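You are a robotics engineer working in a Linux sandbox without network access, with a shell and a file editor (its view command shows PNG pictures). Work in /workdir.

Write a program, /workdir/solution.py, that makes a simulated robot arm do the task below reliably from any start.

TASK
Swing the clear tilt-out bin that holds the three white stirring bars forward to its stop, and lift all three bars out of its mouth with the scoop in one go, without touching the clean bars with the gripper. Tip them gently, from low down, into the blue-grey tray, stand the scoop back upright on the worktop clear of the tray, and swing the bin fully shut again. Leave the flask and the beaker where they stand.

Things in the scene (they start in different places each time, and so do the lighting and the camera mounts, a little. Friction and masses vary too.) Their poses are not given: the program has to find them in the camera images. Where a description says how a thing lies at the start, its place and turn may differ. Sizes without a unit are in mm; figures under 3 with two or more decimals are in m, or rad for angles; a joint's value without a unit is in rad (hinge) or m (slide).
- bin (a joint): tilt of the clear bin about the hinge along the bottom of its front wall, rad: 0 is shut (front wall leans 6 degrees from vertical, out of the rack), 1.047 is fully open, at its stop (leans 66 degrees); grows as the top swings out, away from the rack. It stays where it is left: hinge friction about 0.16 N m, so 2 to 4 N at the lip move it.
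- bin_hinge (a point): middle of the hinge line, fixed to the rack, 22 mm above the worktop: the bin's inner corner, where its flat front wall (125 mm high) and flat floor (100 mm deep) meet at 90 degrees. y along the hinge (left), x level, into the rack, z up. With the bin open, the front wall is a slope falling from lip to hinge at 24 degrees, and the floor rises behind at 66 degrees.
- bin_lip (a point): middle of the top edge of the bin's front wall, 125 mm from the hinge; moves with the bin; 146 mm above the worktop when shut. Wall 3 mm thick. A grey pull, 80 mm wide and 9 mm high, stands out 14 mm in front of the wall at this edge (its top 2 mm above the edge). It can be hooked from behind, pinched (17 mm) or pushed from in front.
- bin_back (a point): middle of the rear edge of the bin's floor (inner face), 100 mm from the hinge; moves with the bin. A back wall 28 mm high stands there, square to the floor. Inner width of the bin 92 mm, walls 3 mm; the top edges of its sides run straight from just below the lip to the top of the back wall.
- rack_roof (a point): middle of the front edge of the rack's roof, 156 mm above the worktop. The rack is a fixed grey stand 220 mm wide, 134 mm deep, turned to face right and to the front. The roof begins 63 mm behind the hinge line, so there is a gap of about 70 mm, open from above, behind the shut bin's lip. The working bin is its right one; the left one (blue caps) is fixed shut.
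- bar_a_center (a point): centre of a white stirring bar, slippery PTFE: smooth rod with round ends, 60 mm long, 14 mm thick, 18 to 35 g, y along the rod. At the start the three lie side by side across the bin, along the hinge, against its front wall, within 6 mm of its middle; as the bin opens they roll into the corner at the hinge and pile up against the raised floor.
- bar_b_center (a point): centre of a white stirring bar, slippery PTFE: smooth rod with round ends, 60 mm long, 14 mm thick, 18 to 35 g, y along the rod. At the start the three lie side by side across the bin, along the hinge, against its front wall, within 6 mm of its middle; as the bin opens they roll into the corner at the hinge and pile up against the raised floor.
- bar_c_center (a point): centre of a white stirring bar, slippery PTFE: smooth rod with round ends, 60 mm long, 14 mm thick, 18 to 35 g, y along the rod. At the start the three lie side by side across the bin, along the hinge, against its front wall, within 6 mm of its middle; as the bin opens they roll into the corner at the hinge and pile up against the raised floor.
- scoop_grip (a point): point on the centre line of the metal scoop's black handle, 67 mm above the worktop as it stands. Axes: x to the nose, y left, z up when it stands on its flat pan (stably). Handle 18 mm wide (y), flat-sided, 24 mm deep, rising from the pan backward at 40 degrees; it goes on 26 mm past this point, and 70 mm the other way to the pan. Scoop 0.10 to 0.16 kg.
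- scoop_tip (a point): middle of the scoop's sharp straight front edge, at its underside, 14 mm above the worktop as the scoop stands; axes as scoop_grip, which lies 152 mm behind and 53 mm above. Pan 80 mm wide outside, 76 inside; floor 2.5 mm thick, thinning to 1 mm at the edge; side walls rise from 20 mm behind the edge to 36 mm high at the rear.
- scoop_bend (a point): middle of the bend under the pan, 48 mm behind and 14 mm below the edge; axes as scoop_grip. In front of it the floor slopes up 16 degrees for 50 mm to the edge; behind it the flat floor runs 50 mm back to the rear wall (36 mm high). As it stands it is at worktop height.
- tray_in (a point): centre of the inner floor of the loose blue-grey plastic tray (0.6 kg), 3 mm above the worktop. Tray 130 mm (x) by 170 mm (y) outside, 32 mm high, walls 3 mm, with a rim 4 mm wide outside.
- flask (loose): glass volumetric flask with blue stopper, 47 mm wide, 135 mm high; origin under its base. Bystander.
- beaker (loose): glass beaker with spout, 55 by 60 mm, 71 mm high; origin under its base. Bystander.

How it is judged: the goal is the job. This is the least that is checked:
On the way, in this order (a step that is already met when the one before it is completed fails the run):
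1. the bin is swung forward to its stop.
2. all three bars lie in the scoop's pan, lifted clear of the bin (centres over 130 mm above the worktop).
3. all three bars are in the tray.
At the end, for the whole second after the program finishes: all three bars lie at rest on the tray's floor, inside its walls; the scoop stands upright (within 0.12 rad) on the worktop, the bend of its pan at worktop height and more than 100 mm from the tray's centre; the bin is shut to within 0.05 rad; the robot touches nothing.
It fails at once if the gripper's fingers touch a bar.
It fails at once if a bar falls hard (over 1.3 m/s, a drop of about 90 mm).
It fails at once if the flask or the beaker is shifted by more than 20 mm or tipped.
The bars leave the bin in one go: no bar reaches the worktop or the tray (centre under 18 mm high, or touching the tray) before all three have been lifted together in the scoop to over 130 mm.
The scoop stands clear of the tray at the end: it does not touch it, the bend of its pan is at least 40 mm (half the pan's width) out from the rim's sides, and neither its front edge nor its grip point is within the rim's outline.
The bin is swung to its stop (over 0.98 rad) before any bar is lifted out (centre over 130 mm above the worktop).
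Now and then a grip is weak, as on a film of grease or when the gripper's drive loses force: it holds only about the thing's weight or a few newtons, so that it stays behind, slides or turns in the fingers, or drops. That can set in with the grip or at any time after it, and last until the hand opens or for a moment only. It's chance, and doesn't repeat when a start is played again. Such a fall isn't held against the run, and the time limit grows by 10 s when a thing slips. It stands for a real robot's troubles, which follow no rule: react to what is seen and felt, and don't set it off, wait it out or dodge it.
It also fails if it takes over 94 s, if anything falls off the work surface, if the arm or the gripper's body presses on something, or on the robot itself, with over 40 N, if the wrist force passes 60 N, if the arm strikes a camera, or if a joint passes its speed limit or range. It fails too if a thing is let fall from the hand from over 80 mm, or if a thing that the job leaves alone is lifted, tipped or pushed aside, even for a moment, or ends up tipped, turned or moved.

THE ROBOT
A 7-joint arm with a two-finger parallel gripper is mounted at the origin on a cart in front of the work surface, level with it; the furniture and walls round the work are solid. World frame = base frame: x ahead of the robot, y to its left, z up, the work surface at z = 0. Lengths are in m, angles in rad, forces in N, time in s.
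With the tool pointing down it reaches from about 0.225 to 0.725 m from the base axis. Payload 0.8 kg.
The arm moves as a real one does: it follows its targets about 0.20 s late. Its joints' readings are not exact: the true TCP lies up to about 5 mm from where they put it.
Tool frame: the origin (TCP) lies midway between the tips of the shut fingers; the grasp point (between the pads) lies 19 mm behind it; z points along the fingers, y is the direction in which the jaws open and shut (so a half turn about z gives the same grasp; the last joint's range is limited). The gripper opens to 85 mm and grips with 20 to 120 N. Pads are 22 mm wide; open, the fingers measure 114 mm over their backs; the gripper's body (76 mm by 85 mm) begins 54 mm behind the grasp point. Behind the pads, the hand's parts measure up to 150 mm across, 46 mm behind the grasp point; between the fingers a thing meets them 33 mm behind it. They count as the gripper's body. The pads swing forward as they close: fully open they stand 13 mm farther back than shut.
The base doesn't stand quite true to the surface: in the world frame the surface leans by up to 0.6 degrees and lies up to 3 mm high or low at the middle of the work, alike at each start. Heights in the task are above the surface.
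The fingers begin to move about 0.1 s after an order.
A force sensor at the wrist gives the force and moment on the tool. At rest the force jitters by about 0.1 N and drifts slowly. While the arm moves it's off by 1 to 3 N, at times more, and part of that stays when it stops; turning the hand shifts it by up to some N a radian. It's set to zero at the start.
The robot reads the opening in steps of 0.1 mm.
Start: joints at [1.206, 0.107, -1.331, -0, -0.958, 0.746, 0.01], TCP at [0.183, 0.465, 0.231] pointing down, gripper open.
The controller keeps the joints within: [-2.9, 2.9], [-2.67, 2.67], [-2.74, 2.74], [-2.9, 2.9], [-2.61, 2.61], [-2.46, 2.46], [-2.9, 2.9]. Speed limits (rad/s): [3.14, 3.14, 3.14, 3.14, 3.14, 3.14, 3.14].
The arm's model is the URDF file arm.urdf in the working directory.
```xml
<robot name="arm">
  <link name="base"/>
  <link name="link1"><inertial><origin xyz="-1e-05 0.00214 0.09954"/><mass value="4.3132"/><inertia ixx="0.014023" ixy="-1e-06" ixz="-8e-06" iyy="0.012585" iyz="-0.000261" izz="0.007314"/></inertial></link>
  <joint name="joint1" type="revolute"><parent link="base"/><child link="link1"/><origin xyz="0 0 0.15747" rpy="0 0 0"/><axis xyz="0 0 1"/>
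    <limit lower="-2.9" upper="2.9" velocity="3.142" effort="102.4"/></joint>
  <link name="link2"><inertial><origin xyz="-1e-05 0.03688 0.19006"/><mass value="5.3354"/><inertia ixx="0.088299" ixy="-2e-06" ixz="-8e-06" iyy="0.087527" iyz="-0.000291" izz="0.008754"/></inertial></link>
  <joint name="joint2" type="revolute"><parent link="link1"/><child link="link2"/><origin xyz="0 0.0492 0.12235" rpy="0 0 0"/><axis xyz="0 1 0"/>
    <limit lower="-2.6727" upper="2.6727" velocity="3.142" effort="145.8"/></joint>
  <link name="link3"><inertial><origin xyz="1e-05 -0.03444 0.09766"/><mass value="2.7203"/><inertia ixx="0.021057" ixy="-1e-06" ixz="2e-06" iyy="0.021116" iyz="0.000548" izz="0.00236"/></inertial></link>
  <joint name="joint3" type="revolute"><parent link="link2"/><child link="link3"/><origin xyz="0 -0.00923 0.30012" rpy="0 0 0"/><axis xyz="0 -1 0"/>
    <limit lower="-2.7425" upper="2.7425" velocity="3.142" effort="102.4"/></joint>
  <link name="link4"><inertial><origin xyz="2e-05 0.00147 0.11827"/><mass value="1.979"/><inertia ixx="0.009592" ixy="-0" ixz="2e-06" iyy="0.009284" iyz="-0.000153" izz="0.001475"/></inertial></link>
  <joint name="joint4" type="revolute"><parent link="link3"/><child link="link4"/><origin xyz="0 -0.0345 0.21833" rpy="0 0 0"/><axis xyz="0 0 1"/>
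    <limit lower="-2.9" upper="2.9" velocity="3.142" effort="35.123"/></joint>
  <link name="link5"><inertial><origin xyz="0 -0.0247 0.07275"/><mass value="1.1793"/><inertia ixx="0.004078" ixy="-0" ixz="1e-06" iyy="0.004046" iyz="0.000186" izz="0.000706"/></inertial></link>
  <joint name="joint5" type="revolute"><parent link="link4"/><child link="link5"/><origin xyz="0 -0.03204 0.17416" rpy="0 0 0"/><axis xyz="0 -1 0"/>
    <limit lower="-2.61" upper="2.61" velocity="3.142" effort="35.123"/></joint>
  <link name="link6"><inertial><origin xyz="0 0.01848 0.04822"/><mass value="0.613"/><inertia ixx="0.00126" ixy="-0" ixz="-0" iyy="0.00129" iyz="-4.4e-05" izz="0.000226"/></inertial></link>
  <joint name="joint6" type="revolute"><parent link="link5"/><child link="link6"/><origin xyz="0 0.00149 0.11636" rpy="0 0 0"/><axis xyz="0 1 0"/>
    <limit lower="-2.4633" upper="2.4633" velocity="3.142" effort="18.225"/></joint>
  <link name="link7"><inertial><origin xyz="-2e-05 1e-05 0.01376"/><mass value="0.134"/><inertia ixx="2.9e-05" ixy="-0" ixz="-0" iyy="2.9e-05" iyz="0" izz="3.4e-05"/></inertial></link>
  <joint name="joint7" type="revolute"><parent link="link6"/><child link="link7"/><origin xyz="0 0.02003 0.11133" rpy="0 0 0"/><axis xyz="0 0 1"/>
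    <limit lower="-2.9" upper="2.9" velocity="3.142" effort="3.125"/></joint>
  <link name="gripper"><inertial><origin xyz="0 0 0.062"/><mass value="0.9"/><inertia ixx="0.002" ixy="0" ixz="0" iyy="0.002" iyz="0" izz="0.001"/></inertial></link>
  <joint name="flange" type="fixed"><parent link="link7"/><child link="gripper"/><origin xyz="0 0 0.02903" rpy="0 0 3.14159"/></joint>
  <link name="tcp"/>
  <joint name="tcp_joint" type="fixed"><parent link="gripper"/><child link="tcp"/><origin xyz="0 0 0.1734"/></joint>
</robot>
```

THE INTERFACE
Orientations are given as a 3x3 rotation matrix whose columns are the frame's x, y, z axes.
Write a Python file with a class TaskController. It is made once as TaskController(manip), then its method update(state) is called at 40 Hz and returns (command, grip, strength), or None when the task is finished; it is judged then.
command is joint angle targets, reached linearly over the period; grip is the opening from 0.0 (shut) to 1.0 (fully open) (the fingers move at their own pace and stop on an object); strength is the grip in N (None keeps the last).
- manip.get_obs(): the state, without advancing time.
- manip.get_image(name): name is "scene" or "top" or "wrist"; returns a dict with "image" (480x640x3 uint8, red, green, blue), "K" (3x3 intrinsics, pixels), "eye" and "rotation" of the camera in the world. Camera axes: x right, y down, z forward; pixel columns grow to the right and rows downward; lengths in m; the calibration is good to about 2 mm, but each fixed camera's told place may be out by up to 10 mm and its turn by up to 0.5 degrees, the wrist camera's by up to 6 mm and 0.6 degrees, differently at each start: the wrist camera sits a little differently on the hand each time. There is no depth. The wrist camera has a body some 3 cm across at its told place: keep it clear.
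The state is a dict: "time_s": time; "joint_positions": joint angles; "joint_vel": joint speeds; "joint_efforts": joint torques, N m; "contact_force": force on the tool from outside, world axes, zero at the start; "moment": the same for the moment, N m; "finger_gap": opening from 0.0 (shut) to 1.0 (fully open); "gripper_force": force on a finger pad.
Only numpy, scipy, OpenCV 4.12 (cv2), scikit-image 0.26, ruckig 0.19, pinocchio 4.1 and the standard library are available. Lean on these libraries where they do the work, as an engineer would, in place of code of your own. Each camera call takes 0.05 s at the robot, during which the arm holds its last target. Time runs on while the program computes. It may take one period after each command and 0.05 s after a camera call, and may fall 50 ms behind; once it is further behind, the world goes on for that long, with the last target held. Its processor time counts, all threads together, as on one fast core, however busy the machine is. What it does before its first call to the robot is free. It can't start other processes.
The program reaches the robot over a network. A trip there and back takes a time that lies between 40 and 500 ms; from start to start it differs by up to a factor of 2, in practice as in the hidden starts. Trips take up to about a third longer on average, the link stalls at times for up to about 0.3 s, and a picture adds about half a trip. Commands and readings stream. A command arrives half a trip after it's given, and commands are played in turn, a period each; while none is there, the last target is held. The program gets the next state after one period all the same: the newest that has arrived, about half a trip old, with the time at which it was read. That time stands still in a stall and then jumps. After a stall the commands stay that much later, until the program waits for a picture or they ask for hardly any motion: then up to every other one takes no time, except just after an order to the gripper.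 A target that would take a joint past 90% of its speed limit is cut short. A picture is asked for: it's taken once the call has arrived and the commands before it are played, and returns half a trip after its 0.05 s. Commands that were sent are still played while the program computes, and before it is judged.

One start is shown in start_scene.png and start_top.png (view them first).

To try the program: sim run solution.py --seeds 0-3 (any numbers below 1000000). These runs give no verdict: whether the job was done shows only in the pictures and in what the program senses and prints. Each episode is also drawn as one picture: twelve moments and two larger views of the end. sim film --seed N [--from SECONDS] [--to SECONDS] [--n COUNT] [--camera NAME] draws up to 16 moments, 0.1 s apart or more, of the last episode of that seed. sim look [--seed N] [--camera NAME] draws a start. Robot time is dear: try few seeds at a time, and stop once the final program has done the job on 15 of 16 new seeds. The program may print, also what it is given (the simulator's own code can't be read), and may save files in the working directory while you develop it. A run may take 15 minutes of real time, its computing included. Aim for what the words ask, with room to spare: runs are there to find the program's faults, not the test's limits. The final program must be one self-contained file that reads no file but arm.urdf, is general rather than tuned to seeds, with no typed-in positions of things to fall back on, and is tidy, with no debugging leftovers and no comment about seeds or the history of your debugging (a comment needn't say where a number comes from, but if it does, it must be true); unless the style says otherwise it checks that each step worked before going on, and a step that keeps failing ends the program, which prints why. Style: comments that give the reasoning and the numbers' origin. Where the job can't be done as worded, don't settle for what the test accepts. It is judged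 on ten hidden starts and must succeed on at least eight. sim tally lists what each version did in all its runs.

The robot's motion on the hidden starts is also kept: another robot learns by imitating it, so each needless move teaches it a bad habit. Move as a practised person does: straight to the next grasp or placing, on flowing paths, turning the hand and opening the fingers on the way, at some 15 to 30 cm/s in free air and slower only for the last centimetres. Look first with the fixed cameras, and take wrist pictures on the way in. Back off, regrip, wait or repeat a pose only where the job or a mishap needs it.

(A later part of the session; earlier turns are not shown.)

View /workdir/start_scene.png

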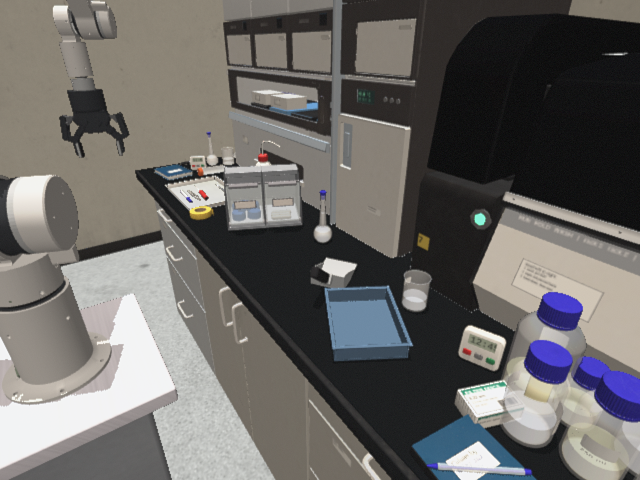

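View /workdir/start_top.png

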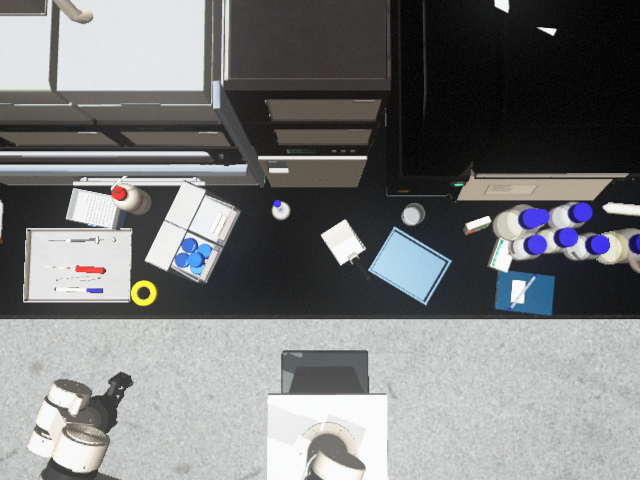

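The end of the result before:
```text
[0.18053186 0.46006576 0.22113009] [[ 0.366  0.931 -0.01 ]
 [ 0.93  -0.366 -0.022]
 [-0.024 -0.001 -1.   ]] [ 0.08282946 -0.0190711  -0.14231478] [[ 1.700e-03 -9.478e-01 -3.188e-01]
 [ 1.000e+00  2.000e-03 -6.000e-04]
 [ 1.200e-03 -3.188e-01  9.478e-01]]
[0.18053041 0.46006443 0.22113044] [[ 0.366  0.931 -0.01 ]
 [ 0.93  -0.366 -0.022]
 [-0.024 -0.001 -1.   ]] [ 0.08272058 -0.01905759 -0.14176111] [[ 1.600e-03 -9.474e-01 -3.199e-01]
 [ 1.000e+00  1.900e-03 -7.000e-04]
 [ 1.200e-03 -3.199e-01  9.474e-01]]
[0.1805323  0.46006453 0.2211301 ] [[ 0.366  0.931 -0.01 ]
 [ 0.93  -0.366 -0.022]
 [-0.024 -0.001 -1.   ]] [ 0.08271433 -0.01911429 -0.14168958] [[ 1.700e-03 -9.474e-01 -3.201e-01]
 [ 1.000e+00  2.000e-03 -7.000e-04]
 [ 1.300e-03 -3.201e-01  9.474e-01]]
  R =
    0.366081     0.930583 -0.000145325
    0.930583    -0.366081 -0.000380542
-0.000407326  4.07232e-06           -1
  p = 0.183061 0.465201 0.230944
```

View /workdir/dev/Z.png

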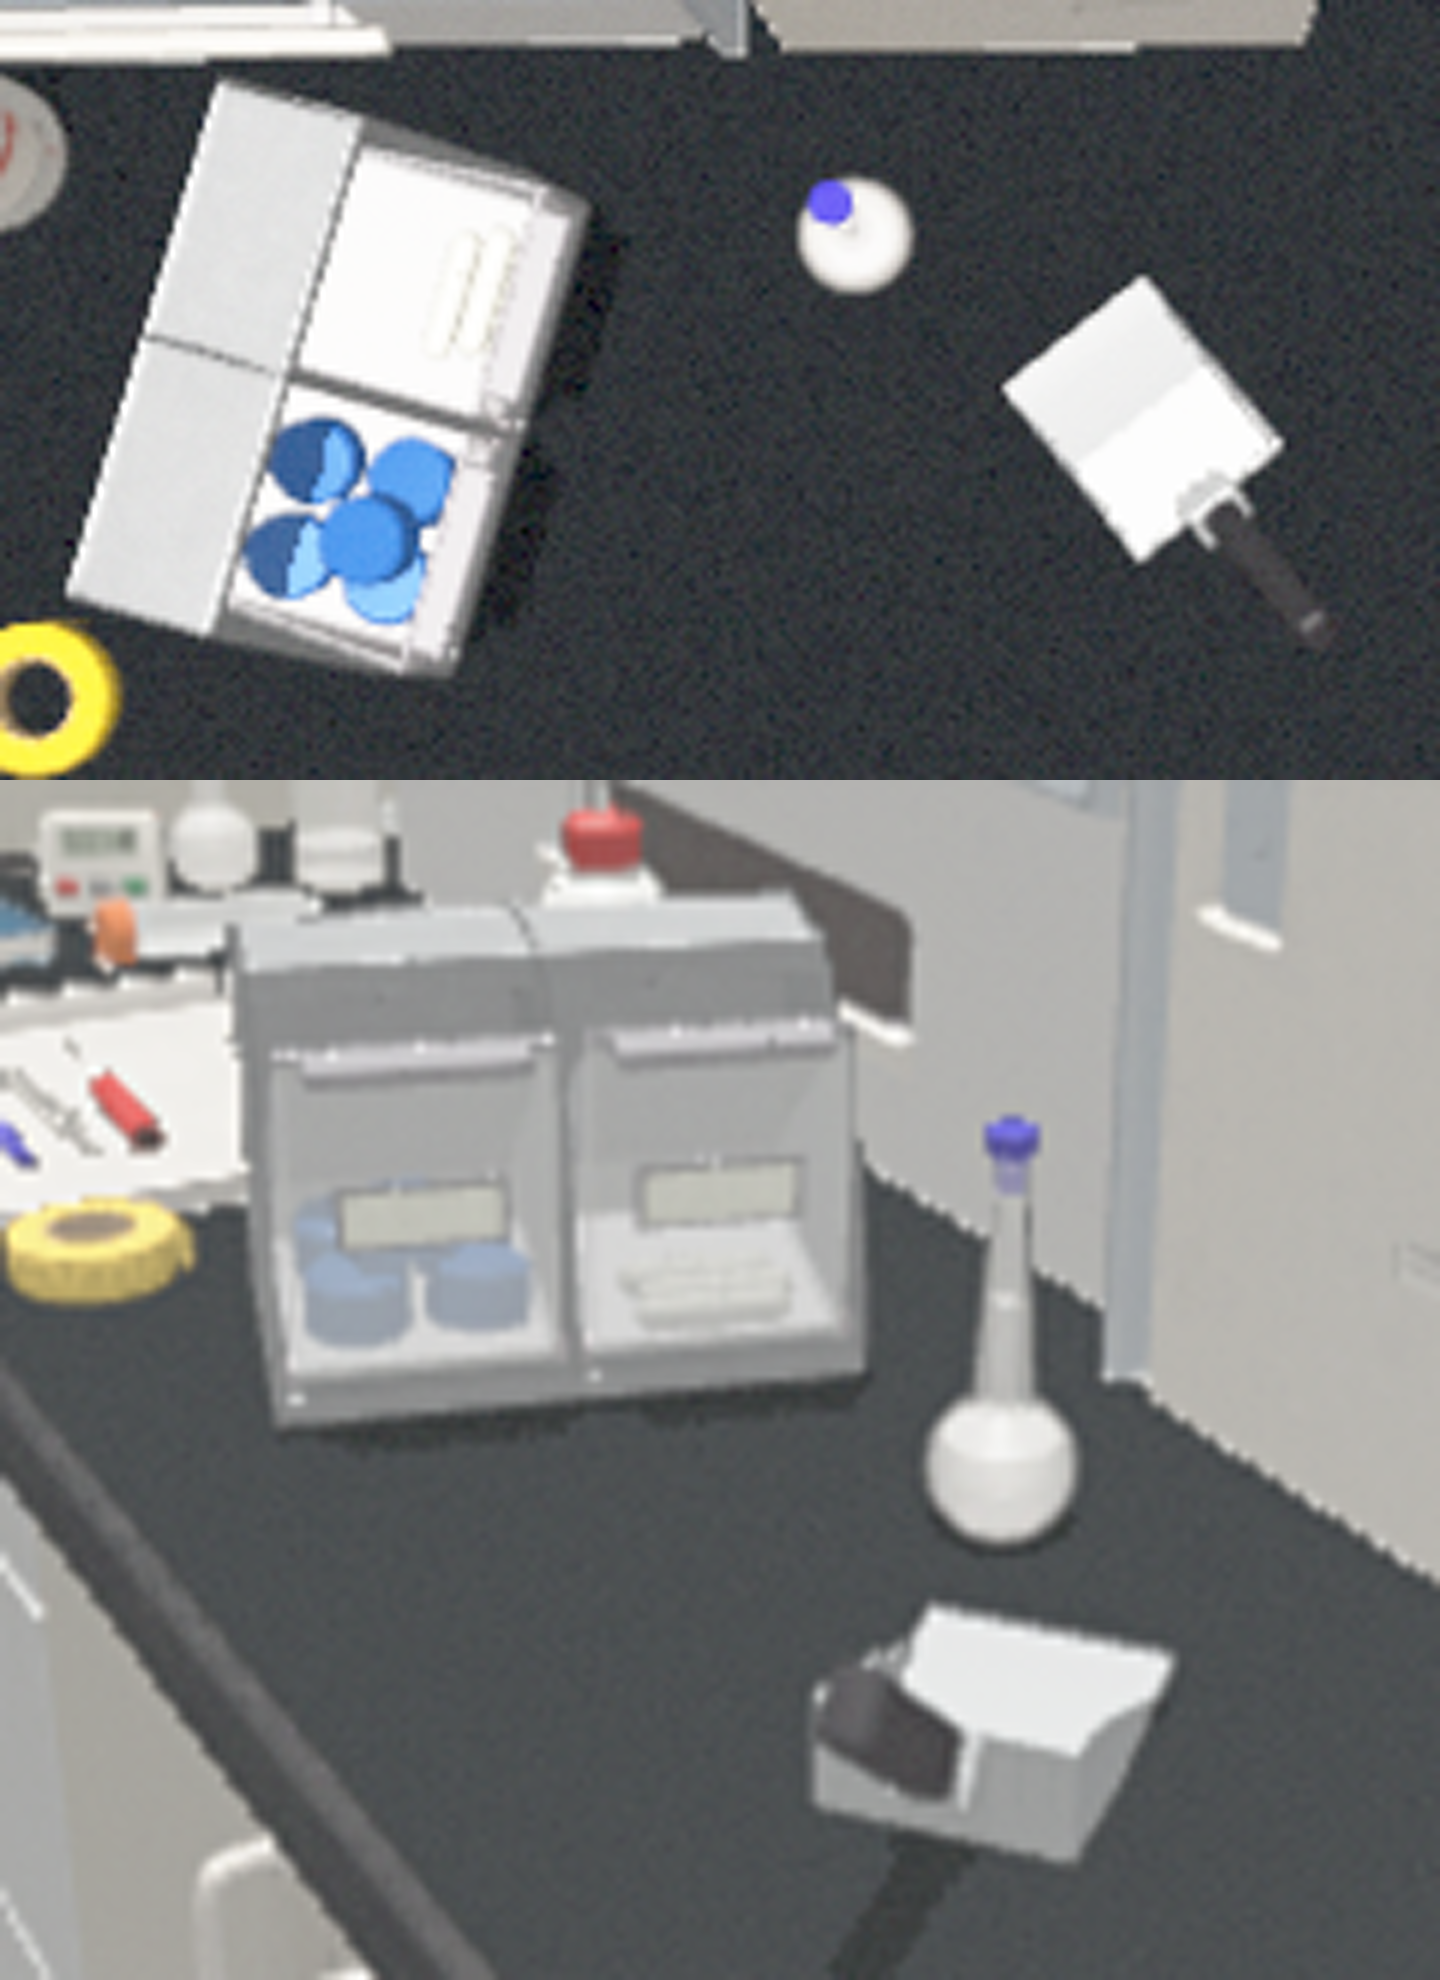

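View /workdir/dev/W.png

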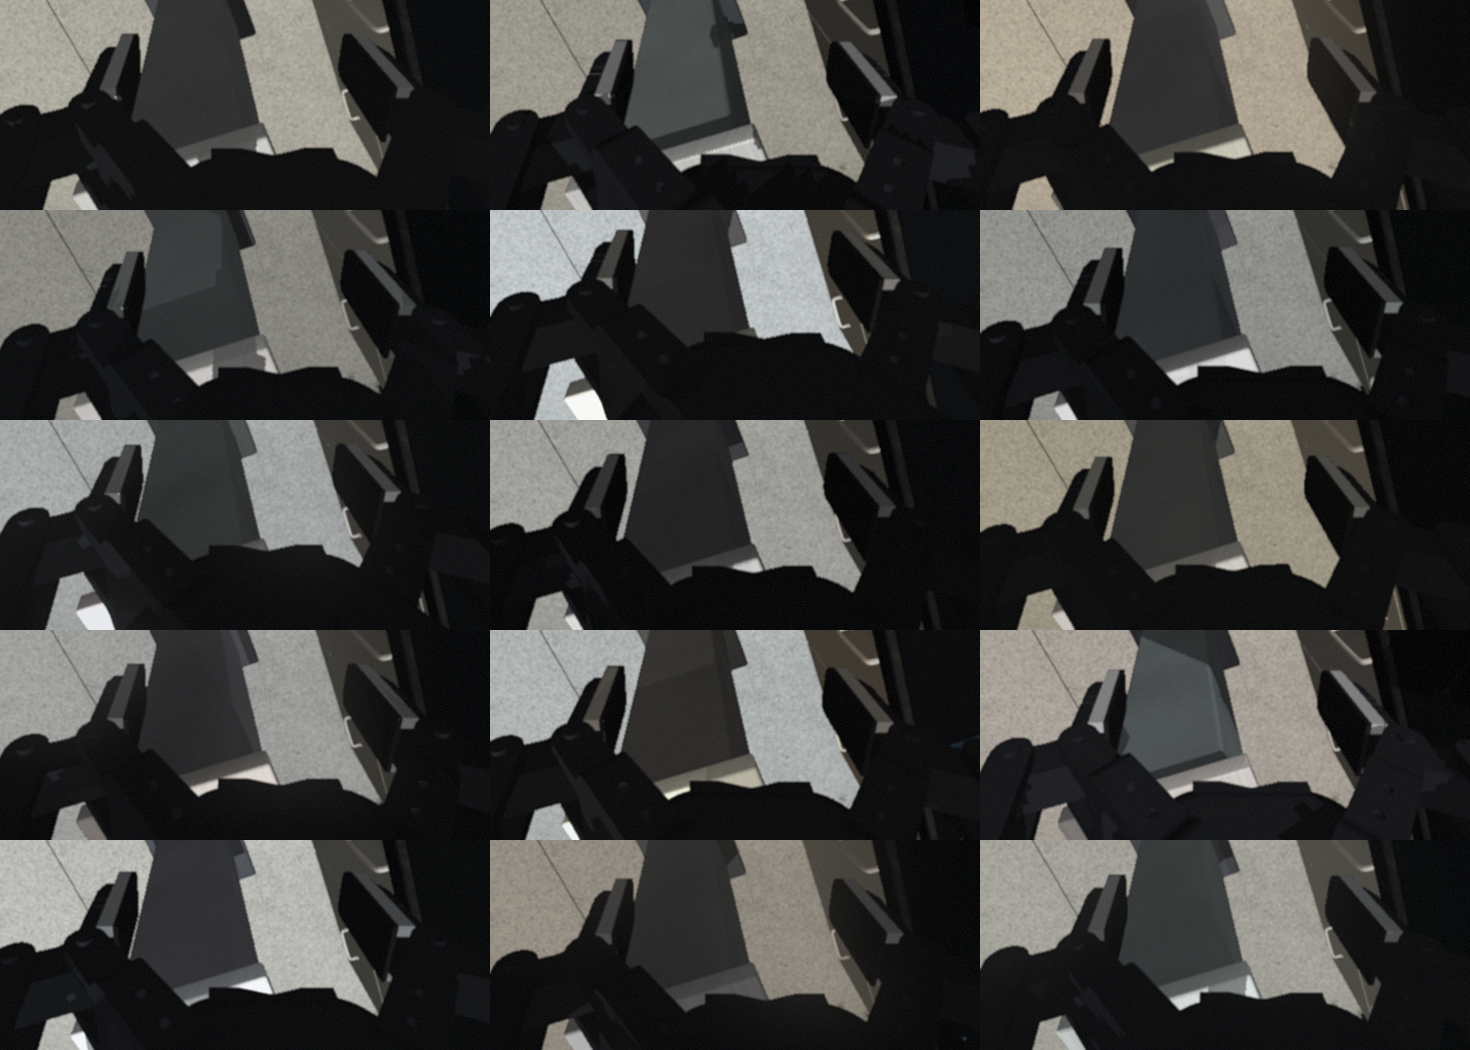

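```bash
cd /workdir; cat > dev/base.py <<'E'
import numpy as np, cv2, pinocchio as pin
from scipy.signal import fftconvolve
DT=0.025
def rot(yaw,tilt):
    h=np.array([np.cos(yaw),np.sin(yaw),0]);u=np.array([0,0,1.])
    z=np.sin(tilt)*h-np.cos(tilt)*u;x=np.cos(tilt)*h+np.sin(tilt)*u
    return np.column_stack([x,np.cross(z,x),z])
class Arm:
    def __init__(s):
        s.m=pin.buildModelFromUrdf('/workdir/arm.urdf');s.d=s.m.createData();s.f=s.m.getFrameId('tcp')
    def fk(s,q):
        pin.framesForwardKinematics(s.m,s.d,q);M=s.d.oMf[s.f];return M.translation.copy(),M.rotation.copy()
    def pose(s,q):
        p,R=s.fk(q);yaw=np.arctan2(R[0,1],-R[1,1]);return np.array([*p,yaw,np.arctan2(R[2,0],-R[2,2])])
    def ik(s,x,q,n=4):
        R=rot(x[3],x[4]);q=q.copy()
        for i in range(n):
            p,Rq=s.fk(q);e=np.r_[x[:3]-p,pin.log3(R@Rq.T)]
            J=pin.computeFrameJacobian(s.m,s.d,q,s.f,pin.LOCAL_WORLD_ALIGNED)
            Ji=J.T@np.linalg.inv(J@J.T+1e-6*np.eye(6))
            g=np.zeros(7);w=(q[4]+q[5]+0.2)
            if i==0: g[4]=g[5]=-0.03*w
            q+=Ji@e+g-Ji@(J@g)
        return q
def path(pts,v,T=.5):
    pts=np.array(pts);d=np.diff(pts,axis=0);L=np.maximum(np.linalg.norm(d[:,:3],axis=1),.25*np.linalg.norm(d[:,3:],axis=1))
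    t=np.r_[0,np.cumsum(L/v+1e-6)];w=np.hanning(int(T/DT)+2)[1:-1];w/=w.sum();n=len(w)
    tt=np.arange(-n+1,t[-1]/DT+n+1)*DT
    return np.column_stack([np.convolve(np.interp(tt,t,c),w,'valid') for c in pts.T])
def back(v,uv,z):
    r=v['rotation']@np.linalg.inv(v['K'])@np.r_[uv,1];return v['eye']+r*(z-v['eye'][2])/r[2]
def proj(v,P):
    c=(np.asarray(P)-v['eye'])@v['rotation']@v['K'].T;return c[...,:2]/c[...,2:]
E
cat > dev/ex1.py <<'E'
import sys;sys.path.insert(0,'/workdir/dev')
from base import *
import pickle
class TaskController:
    def __init__(s,m):
        s.m=m;s.a=Arm();s.st=m.get_obs();s.q=np.array([1.206, 0.107, -1.331, -0, -0.958, 0.746, 0.01]);s.x=s.a.pose(s.q);s.g=1;s.log=[];s.im=[];s.gen=s.run()
    def update(s,st):
        s.st=st;s.log.append((st,s.q.copy()))
        try: next(s.gen)
        except StopIteration:
            pickle.dump((s.log,s.im),open('/workdir/dev/data/ex1.pkl','wb'));return None
        return s.q,s.g,100
    def go(s,pts,v=.25,wait=.4):
        for x in path([s.x]+pts,v):
            s.x=x;s.q=s.a.ik(x,s.q);yield
        for i in range(int(wait/DT)): yield
    def snap(s):
        s.im.append(s.m.get_image('wrist'));print(s.st['time_s'],s.q.round(2),(s.a.pose(s.st['joint_positions'])-s.x).round(4),s.st['contact_force'].round(1))
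    def run(s):
        top=s.m.get_image('top')
        r=back(top,(140+490/6,170+290/6),.146);a=back(top,(140+360/6,170+120/6),.156);b=back(top,(140+210/6,170+635/6),.156)
        yaw=np.arctan2(*(b-a)[1::-1])-np.pi/2;h=np.array([np.cos(yaw),np.sin(yaw),0]);print(r,yaw)
        r[2]=0;Z=np.array([0,0,1.])
        yield from s.go([np.r_[r-.12*h+.25*Z,yaw,.0]],wait=1);s.snap()
        s.g=0
        yield from s.go([np.r_[r-.0*h+.21*Z,yaw,0.]],wait=1);s.snap()
        yield from s.go([np.r_[r-.10*h+.2*Z,yaw,.5]]);s.snap()
        t=back(top,(140+1072/6,170+330/6),.014);e=back(top,(140+1215/6,170+500/6),.036)
        yaw=np.arctan2(*(t-e)[1::-1]);h=np.array([np.cos(yaw),np.sin(yaw),0]);t[2]=0;print(t,yaw);s.g=.6
        yield from s.go([np.r_[t-.18*h+.16*Z,yaw,.5]]);s.snap()
        yield from s.go([np.r_[t-.165*h+.11*Z,yaw,.5]]);s.snap()
E
sim run dev/ex1.py --seeds 0; python3 - <<'E'
import pickle,cv2,numpy as np,sys
sys.path.insert(0,'dev');from base import *
l,im=pickle.load(open('dev/data/ex1.pkl','rb'))
I=[i['image'] for i in im]+[im[0]['image']*0]
cv2.imwrite('dev/Z.png',np.vstack([np.hstack(I[2*i:2*i+2]) for i in range(3)])[...,::-1])
a=Arm()
for s,q in l[::4]: print(round(s['time_s'],3),(a.pose(q)[:3]*1e3).round(1),((a.pose(s['joint_positions'])-a.pose(q))*1e3).round(1),s['contact_force'].round(1),s['moment'].round(2),round(s['finger_gap'],2))
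E
```

View /workdir/dev/Z.png

```text
seed 0: ran (12.39 s)
  peaks (forces smoothed over 0.04 s; joint_speed as a share of its limit): {'wrist_N': 1.19, 'joint_speed': 0.4}
  printed:
    [0.60515084 0.26691031 0.146     ] 1.3004550733982763
    3.65 [ 0.27  0.42 -0.92  0.   -0.95  0.85 -1.03] [ 0.     -0.0001  0.     -0.     -0.0004] [-0.3  0.2 -0.3]
    5.8333 [ 0.42  0.69 -0.65 -0.   -0.94  0.86 -0.88] [-0.      0.      0.     -0.      0.0001] [-0.5 -0.1 -0.3]
    7.4167 [-0.03  0.25 -1.34  0.49 -0.9   0.53 -1.36] [ 0.0001  0.0004  0.0004  0.0013 -0.0021] [-0.5 -0.   0.1]
    [0.60036092 0.03130394 0.        ] 0.6849567779521449
    9.6333 [-0.57 -0.26 -1.95  0.49 -0.78  0.53 -1.35] [0.0003 0.0006 0.0003 0.0012 0.0004] [ 0.4 -0.4  0.2]
    10.9333 [-0.52 -0.19 -2.01  0.51 -0.7   0.48 -1.37] [ 0.0002 -0.0002  0.0006 -0.0001  0.0003] [ 0.2 -0.3  0.5]
seed 0 drawn, picture: /workdir/pics/film_17_0.png
1 run
0.0 [183.1 465.2 230.9] [ -2.5  -5.1  -9.8   0.1 -23.2] [0. 0. 0.] [-0. -0. -0.] 1.0
0.2 [183.3 465.  231. ] [ -2.8  -5.  -10.    0.1 -23.6] [-0.7  0.4 -0.2] [-0.02  0.01  0.01] 1.0
0.267 [186.  462.9 231.1] [ -5.4  -2.6  -9.7  -0.6 -22.5] [-0.3 -0.3 -0.1] [-0.01  0.    0.01] 1.0
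0.4 [194.8 455.8 231.5] [-14.3   4.2 -10.4  -2.5 -23.2] [-1.  -0.5 -0.4] [-0.02  0.03  0.01] 1.0
0.492 [210.3 443.3 232.3] [-28.3  18.4  -7.6  -5.7 -13.9] [-0.3  0.6 -0.2] [0.02 0.02 0.01] 1.0
0.6 [229.3 428.  233.2] [-42.5  32.   -4.7  -8.3  -6.5] [-1.7  0.  -0.7] [-0.    0.07 -0.  ] 1.0
0.7 [248.7 412.3 234.2] [-51.   41.8  -2.1 -11.1   1. ] [-1.8  0.6  0.1] [0.02 0.07 0.01] 1.0
0.8 [268.2 396.7 235.1] [-55.2  45.5  -2.  -13.6   1.1] [-1.2  0.7 -1. ] [ 0.    0.05 -0.  ] 1.0
0.9 [287.7 381.  236.1] [-56.8  47.   -2.  -15.1   1. ] [-1.1 -0.5 -0.8] [-0.01  0.02 -0.01] 1.0
1.0 [307.1 365.3 237. ] [-57.2  47.6  -1.8 -16.    1.7] [-0.   0.4 -1.2] [-0.01  0.04 -0.01] 1.0
1.1 [326.6 349.7 238. ] [-57.2  48.1  -1.8 -16.5   3. ] [-0.2  0.1 -0.7] [-0.01  0.02 -0.01] 1.0
1.2 [346.  334.  238.9] [-57.3  48.1  -1.8 -16.7   2.7] [ 0.9  1.4 -0.8] [-0.01  0.02 -0.  ] 1.0
1.3 [365.5 318.4 239.9] [-57.8  47.5  -2.1 -16.8   1.1] [-1.9 -0.1 -0.3] [-0.01  0.02 -0.  ] 1.0
1.4 [385.  302.7 240.8] [-58.9  46.4  -3.  -16.8  -1.7] [-0.5  1.8 -1.2] [-0.01  0.03 -0.  ] 1.0
1.5 [404.4 287.  241.8] [-58.7  46.7  -2.5 -16.9   0.1] [ 0.2  1.5 -0.2] [-0.    0.01 -0.01] 1.0
1.6 [423.9 271.4 242.7] [-58.9  46.7  -2.6 -16.9  -0.2] [-0.2  1.5  0.1] [ 0.    0.01 -0.  ] 1.0
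1.7 [443.4 255.7 243.7] [-59.   46.7  -2.7 -16.9  -0.4] [-0.5  0.2 -0.4] [-0.02  0.03  0.01] 1.0
1.8 [462.8 240.  244.6] [-59.1  46.8  -2.7 -16.9  -0.6] [-1.2  0.7 -0.6] [-0.03  0.02  0.  ] 1.0
1.9 [482.3 224.4 245.6] [-59.2  46.8  -2.8 -16.9  -0.9] [ 0.4 -0.3 -0.2] [-0.03  0.02 -0.  ] 1.0
1.992 [501.7 208.7 246.5] [-60.9  48.1  -3.  -17.4  -1.1] [ 0.   0.7 -0.2] [-0.02  0.02  0.01] 1.0
2.1 [521.2 193.  247.5] [-59.4  46.8  -3.1 -17.   -1.3] [-0.8  0.2  0.7] [-0.01  0.03  0.  ] 1.0
2.2 [540.5 177.5 248.4] [-59.3  46.7  -3.3 -17.   -1.6] [-1.9 -0.3  0. ] [0.01 0.03 0.  ] 1.0
2.3 [557.4 163.9 249.2] [-56.8  44.7  -3.3 -16.3  -1.8] [-0.5  1.6  0.7] [ 0.01  0.02 -0.01] 1.0
2.4 [568.3 155.1 249.8] [-48.3  37.8  -3.1 -14.2  -2. ] [-0.3 -0.  -1.2] [-0.01  0.02  0.  ] 1.0
2.5 [572.5 151.7 250. ] [-33.9  26.   -2.8 -11.2  -2.3] [-0.6 -0.3 -0.9] [-0.03 -0.01  0.  ] 1.0
2.6 [573.1 151.3 250. ] [-18.8  13.5  -2.8  -8.5  -2.6] [-0.4 -1.2 -0.6] [-0.04 -0.   -0.  ] 1.0
2.7 [573.1 151.3 250. ] [-7.8  5.  -2.6 -6.5 -1.7] [ 0.1  0.2 -1.1] [-0.05 -0.03  0.02] 1.0
2.8 [573.1 151.3 250. ] [-3.9  0.9 -2.2 -4.1 -3.1] [ 0.1 -0.3 -0.9] [-0.05  0.02  0.  ] 1.0
2.9 [573.1 151.3 250. ] [-1.7  0.4 -0.9 -1.4 -1.6] [ 0.1 -0.2 -0.1] [-0.02  0.   -0.  ] 1.0
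3.0 [573.1 151.3 250. ] [-0.8  0.3 -0.1  0.  -0.8] [-0.3 -0.3 -0.1] [-0.01 -0.   -0.  ] 1.0
3.1 [573.1 151.3 250. ] [-0.5  0.3  0.1  0.6 -0.6] [ 0.1  0.5 -0.4] [-0.01  0.01  0.  ] 1.0
3.192 [573.1 151.3 250. ] [-0.4  0.2  0.1  0.6 -0.5] [ 0.  -0.  -0.5] [-0.02  0.   -0.01] 1.0
3.3 [573.1 151.3 250. ] [-0.2  0.1  0.1  0.4 -0.4] [-0.   0.1 -0.4] [-0.02  0.02 -0.  ] 1.0
3.4 [573.1 151.3 250. ] [-0.1 -0.   0.1  0.2 -0.4] [-0.2  0.1 -0.3] [-0.01  0.    0.  ] 1.0
3.5 [573.1 151.3 250. ] [-0.  -0.1  0.   0.1 -0.4] [-0.1  0.3 -0.3] [-0.01  0.01  0.01] 1.0
3.6 [573.1 151.3 250. ] [-0.  -0.1  0.  -0.  -0.4] [-0.4  0.3 -0.4] [-0.01  0.02 -0.  ] 1.0
3.833 [573.1 151.3 250. ] [ 0.  -0.2  0.  -0.1 -0.4] [-0.4  0.1 -0.3] [-0.    0.03  0.  ] 1.0
3.933 [573.4 152.4 249.6] [-0.3 -1.3  0.4 -0.1 -0.3] [-0.4  0.2 -0.6] [-0.01  0.02 -0.  ] 1.0
4.033 [575.2 158.8 247.4] [-2.  -7.7  2.6 -0.1 -0.3] [-0.6  0.3 -0.2] [-0.01  0.03 -0.  ] 0.86
4.133 [579.2 173.3 242.4] [ -5.4 -21.9   7.4  -1.5  -0.5] [-0.2 -1.3 -0.2] [-0.05  0.02  0.01] 0.69
4.233 [585.  194.2 235.2] [ -9.5 -38.2  13.3  -2.9  -0.4] [-0.4 -1.5  0.4] [-0.08  0.03  0.01] 0.51
4.333 [591.3 217.  227.3] [-13.3 -49.3  17.2  -2.5  -0.8] [-1.7 -0.7 -0.1] [-0.06  0.07  0.01] 0.33
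4.433 [597.4 238.8 219.7] [-14.1 -53.   17.9  -0.8   0.2] [-1.1  0.1 -0.2] [-0.03  0.03 -0.  ] 0.14
4.533 [602.1 255.7 213.9] [-13.4 -49.   15.9   0.4  -0.5] [ 0.4  1.2 -0.9] [-0.03  0.02  0.02] 0.0
4.633 [604.5 264.5 210.8] [-10.3 -36.3  10.9   1.7  -0.8] [ 0.6  0.6 -0.7] [0.   0.03 0.  ] 0.0
4.733 [605.1 266.8 210. ] [ -6.6 -20.    4.3   3.3  -1.3] [0.4 0.1 0.4] [0.05 0.01 0.01] 0.0
4.833 [605.2 266.9 210. ] [-3.8 -7.8 -0.6  4.  -1.7] [-0.4  0.5 -1.2] [0.04 0.03 0.02] 0.0
4.933 [605.2 266.9 210. ] [-2.2 -2.2 -2.   3.1 -1.9] [-0.2  1.1 -0.6] [0.02 0.03 0.  ] 0.0
5.033 [605.2 266.9 210. ] [-0.6 -0.7 -0.6  1.   0.1] [-0.1  0.  -0.5] [-0.  0. -0.] 0.0
5.133 [605.2 266.9 210. ] [-0.1 -0.3  0.4 -0.1  1.3] [-0.8 -0.2 -0.4] [-0.01  0.03 -0.  ] 0.0
5.233 [605.2 266.9 210. ] [-0.1 -0.1  0.4 -0.4  1.2] [-0.5 -0.3 -0.1] [-0.02  0.04  0.01] 0.0
5.333 [605.2 266.9 210. ] [ 0.  -0.2  0.3 -0.5  0.7] [-0.5 -0.1 -0.2] [-0.02  0.04 -0.01] 0.0
5.433 [605.2 266.9 210. ] [ 0.  -0.2  0.3 -0.4  0.5] [-0.5 -0.  -0.3] [-0.02  0.03  0.  ] 0.0
5.533 [605.2 266.9 210. ] [ 0.  -0.1  0.2 -0.2  0.3] [-0.5 -0.2 -0.3] [-0.02  0.03  0.01] 0.0
5.633 [605.2 266.9 210. ] [-0.  -0.   0.1 -0.1  0.2] [-0.6 -0.1 -0.3] [-0.02  0.03  0.01] 0.0
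5.725 [605.2 266.9 210. ] [-0.  -0.   0.  -0.   0.1] [-0.5 -0.2 -0.2] [-0.02  0.03  0.01] 0.0
5.833 [605.2 266.9 210. ] [-0.   0.   0.  -0.   0.1] [-0.5 -0.1 -0.3] [-0.03  0.02  0.02] 0.0
6.067 [605.1 266.7 210. ] [ 0.   0.2  0.   0.  -1. ] [-0.5 -0.1 -0.2] [-0.03  0.03  0.01] 0.0
6.167 [604.4 264.  209.7] [  0.8   2.9   0.3   0.  -14.8] [-0.7 -0.  -0.2] [-0.02  0.02 -0.  ] 0.0
6.267 [601.9 255.3 208.8] [  3.2  11.6   1.    0.3 -59.2] [-0.9 -0.3 -0.3] [-0.01  0.03  0.01] 0.0
6.367 [597.7 239.9 207.2] [   7.1   26.8    1.5    3.8 -124.8] [-0.3  0.8 -0.3] [0.05 0.01 0.01] 0.0
6.467 [592.5 221.1 205.3] [  10.4   39.7    2.4    6.6 -186.8] [-1.1  0.7 -0.2] [0.04 0.02 0.01] 0.0
6.567 [587.2 202.1 203.3] [  13.1   46.     4.3    8.5 -222.8] [-1.8 -0.4 -0.5] [-0.03  0.03  0.  ] 0.0
6.667 [582.6 185.5 201.5] [  13.9   44.3    5.8    8.8 -226.8] [1.7 0.1 0. ] [-0.12  0.05 -0.  ] 0.0
6.767 [579.7 174.9 200.5] [  10.9   35.     5.3    8.8 -193. ] [-0.7 -0.9 -0.5] [-0.24  0.1  -0.01] 0.0
6.867 [578.6 171.  200. ] [   6.7   20.6    3.4    6.  -131. ] [-0.3 -0.4  2. ] [-0.31  0.11  0.01] 0.0
6.967 [578.4 170.5 200. ] [  3.1   7.7   1.7   1.9 -71.5] [-0.8 -1.1  0.2] [-0.38  0.14  0.01] 0.0
7.067 [578.4 170.5 200. ] [  1.9   1.    1.2  -1.3 -33.8] [-0.8 -0.7  0.5] [-0.39  0.13  0.  ] 0.0
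7.167 [578.4 170.5 200. ] [  1.1  -0.8   1.5  -1.  -15.4] [-0.5  0.3  1.2] [-0.36  0.13  0.  ] 0.0
7.267 [578.4 170.5 200. ] [ 0.7 -0.   1.4  0.5 -6.2] [-0.6  0.6  0.2] [-0.34  0.12  0.01] 0.0
7.367 [578.4 170.5 200. ] [ 0.2  0.4  0.6  1.3 -2.9] [-0.2  0.1  0.1] [-0.35  0.11  0.01] 0.0
7.608 [578.4 170.5 200. ] [ 0.   0.4  0.1  0.9 -0.6] [-0.   0.   0.1] [-0.35  0.1  -0.01] 0.0
7.708 [577.9 169.4 199.8] [ 0.5  1.3  0.2  3.3 -0.4] [-0.1  0.2  0.1] [-0.36  0.11  0.01] 0.0
7.808 [575.  163.2 198.8] [ 3.4  7.4  1.1 18.  -0.2] [ 0.2  0.2 -0. ] [-0.36  0.1  -0.  ] 0.16
7.908 [568.4 148.9 196.6] [ 9.6 20.8  3.2 49.8  0.4] [0.2 1.2 0.8] [-0.33  0.08 -0.03] 0.33
8.008 [558.9 128.4 193.3] [16.8 36.5  5.7 88.   0.8] [-0.3  0.2  0.2] [-0.3   0.09 -0.01] 0.51
8.108 [548.5 106.  189.8] [ 21.4  47.7   7.7 116.3   0.5] [-0.3  0.5  1.2] [-0.32  0.11  0.  ] 0.6
8.208 [538.1  83.6 186.3] [ 24.4  53.    9.3 129.9   0.8] [-2.1  1.5  1.3] [-0.31  0.14  0.01] 0.6
8.308 [527.7  61.1 182.7] [ 25.7  54.9  10.3 135.3   1. ] [-0.4 -0.5  0.2] [-0.32  0.14  0.01] 0.6
8.4 [517.2  38.7 179.2] [ 27.1  57.5  11.2 141.8   1.3] [-0.3 -0.4  1.9] [-0.32  0.18  0.01] 0.6
8.508 [506.8  16.2 175.6] [ 26.5  55.9  11.3 138.1   1.6] [-0.7  2.3  0.3] [-0.32  0.17 -0.01] 0.6
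8.608 [496.4  -6.2 172.1] [ 26.6  55.9  11.5 138.4   1.7] [-0.2 -1.7 -1.5] [-0.31  0.22 -0.01] 0.6
8.708 [486.  -28.7 168.5] [ 26.7  55.9  11.6 138.5   1.8] [-0.  -1.7  2. ] [-0.31  0.22 -0.01] 0.6
8.808 [475.8 -50.6 165.1] [ 26.5  55.4  11.6 137.2   1.7] [ 0.6  0.3 -0.8] [-0.29  0.24  0.  ] 0.6
8.9 [467.4 -68.6 162.2] [ 25.6  52.6  11.3 130.2   1.8] [ 0.2 -1.5 -0.2] [-0.29  0.26 -0.  ] 0.6
9.008 [462.6 -79.  160.6] [19.6 38.9  9.2 97.1  1.5] [ 0.1 -0.6  1.7] [-0.29  0.29  0.01] 0.6
9.108 [461.1 -82.3 160. ] [12.1 23.2  6.5 59.1  0.8] [-1.2 -1.1  0.1] [-0.31  0.3  -0.03] 0.6
9.208 [461.  -82.6 160. ] [ 5.8 10.3  4.3 27.6  0.5] [-1.2 -2.1 -0.7] [-0.29  0.31 -0.01] 0.6
9.308 [461.  -82.6 160. ] [ 2.7  4.   2.8 10.8  1.1] [-0.  -1.1  0. ] [-0.25  0.29 -0.01] 0.6
9.408 [461.  -82.6 160. ] [1.1 1.7 1.5 4.4 0.9] [-0.1 -0.3  0.6] [-0.25  0.28 -0.  ] 0.6
9.45 [461.  -82.6 160. ] [0.8 1.3 1.2 3.2 0.9] [ 0.1 -0.2  0.3] [-0.24  0.28 -0.01] 0.6
9.608 [461.  -82.6 160. ] [0.3 0.6 0.4 1.4 0.5] [ 0.5 -0.5  0.4] [-0.25  0.29 -0.01] 0.6
9.858 [461.  -82.6 159.9] [0.1 0.3 0.2 0.4 0.3] [ 0.  -0.5  0.2] [-0.25  0.28 -0.01] 0.6
9.958 [461.5 -82.2 157.8] [-0.4 -0.2  2.3  0.3  0.3] [ 0.2 -0.7  0.4] [-0.25  0.28 -0.02] 0.6
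10.058 [463.5 -80.5 149.2] [-2.4 -2.  10.6 -0.2  0.2] [0.3 0.  0.5] [-0.25  0.29 -0.01] 0.6
10.158 [467.1 -77.6 133.7] [-5.4 -5.5 24.8 -1.2  0.2] [0.1 0.  0.4] [-0.25  0.27 -0.03] 0.6
10.258 [470.5 -74.8 118.9] [-6.6 -7.2 34.  -1.   1.5] [-0.9 -0.2  0.5] [-0.23  0.25 -0.01] 0.6
10.358 [472.2 -73.4 111.5] [-6.1 -5.8 28.4 -0.6  0.7] [ 0.2 -1.4  0.3] [-0.25  0.28 -0.02] 0.6
10.458 [472.6 -73.1 110. ] [-4.5 -2.7 15.5  0.2 -0.6] [ 0.6  0.3 -1.2] [-0.25  0.29 -0.01] 0.6
10.558 [472.6 -73.1 110. ] [-2.7 -0.7  6.   0.5 -1.1] [ 0.5 -0.2 -0.1] [-0.25  0.29 -0.01] 0.6
10.658 [472.6 -73.1 110. ] [-1.  -0.2  2.3  0.3 -0.5] [ 0.9 -0.9  0.5] [-0.24  0.27 -0.02] 0.6
10.758 [472.6 -73.1 110. ] [-0.1 -0.3  1.2  0.   0.2] [-0.  -0.6  0.9] [-0.23  0.28 -0.  ] 0.6
10.858 [472.6 -73.1 110. ] [ 0.2 -0.2  0.8 -0.   0.3] [ 0.1 -0.3  0.7] [-0.23  0.28  0.  ] 0.6
```

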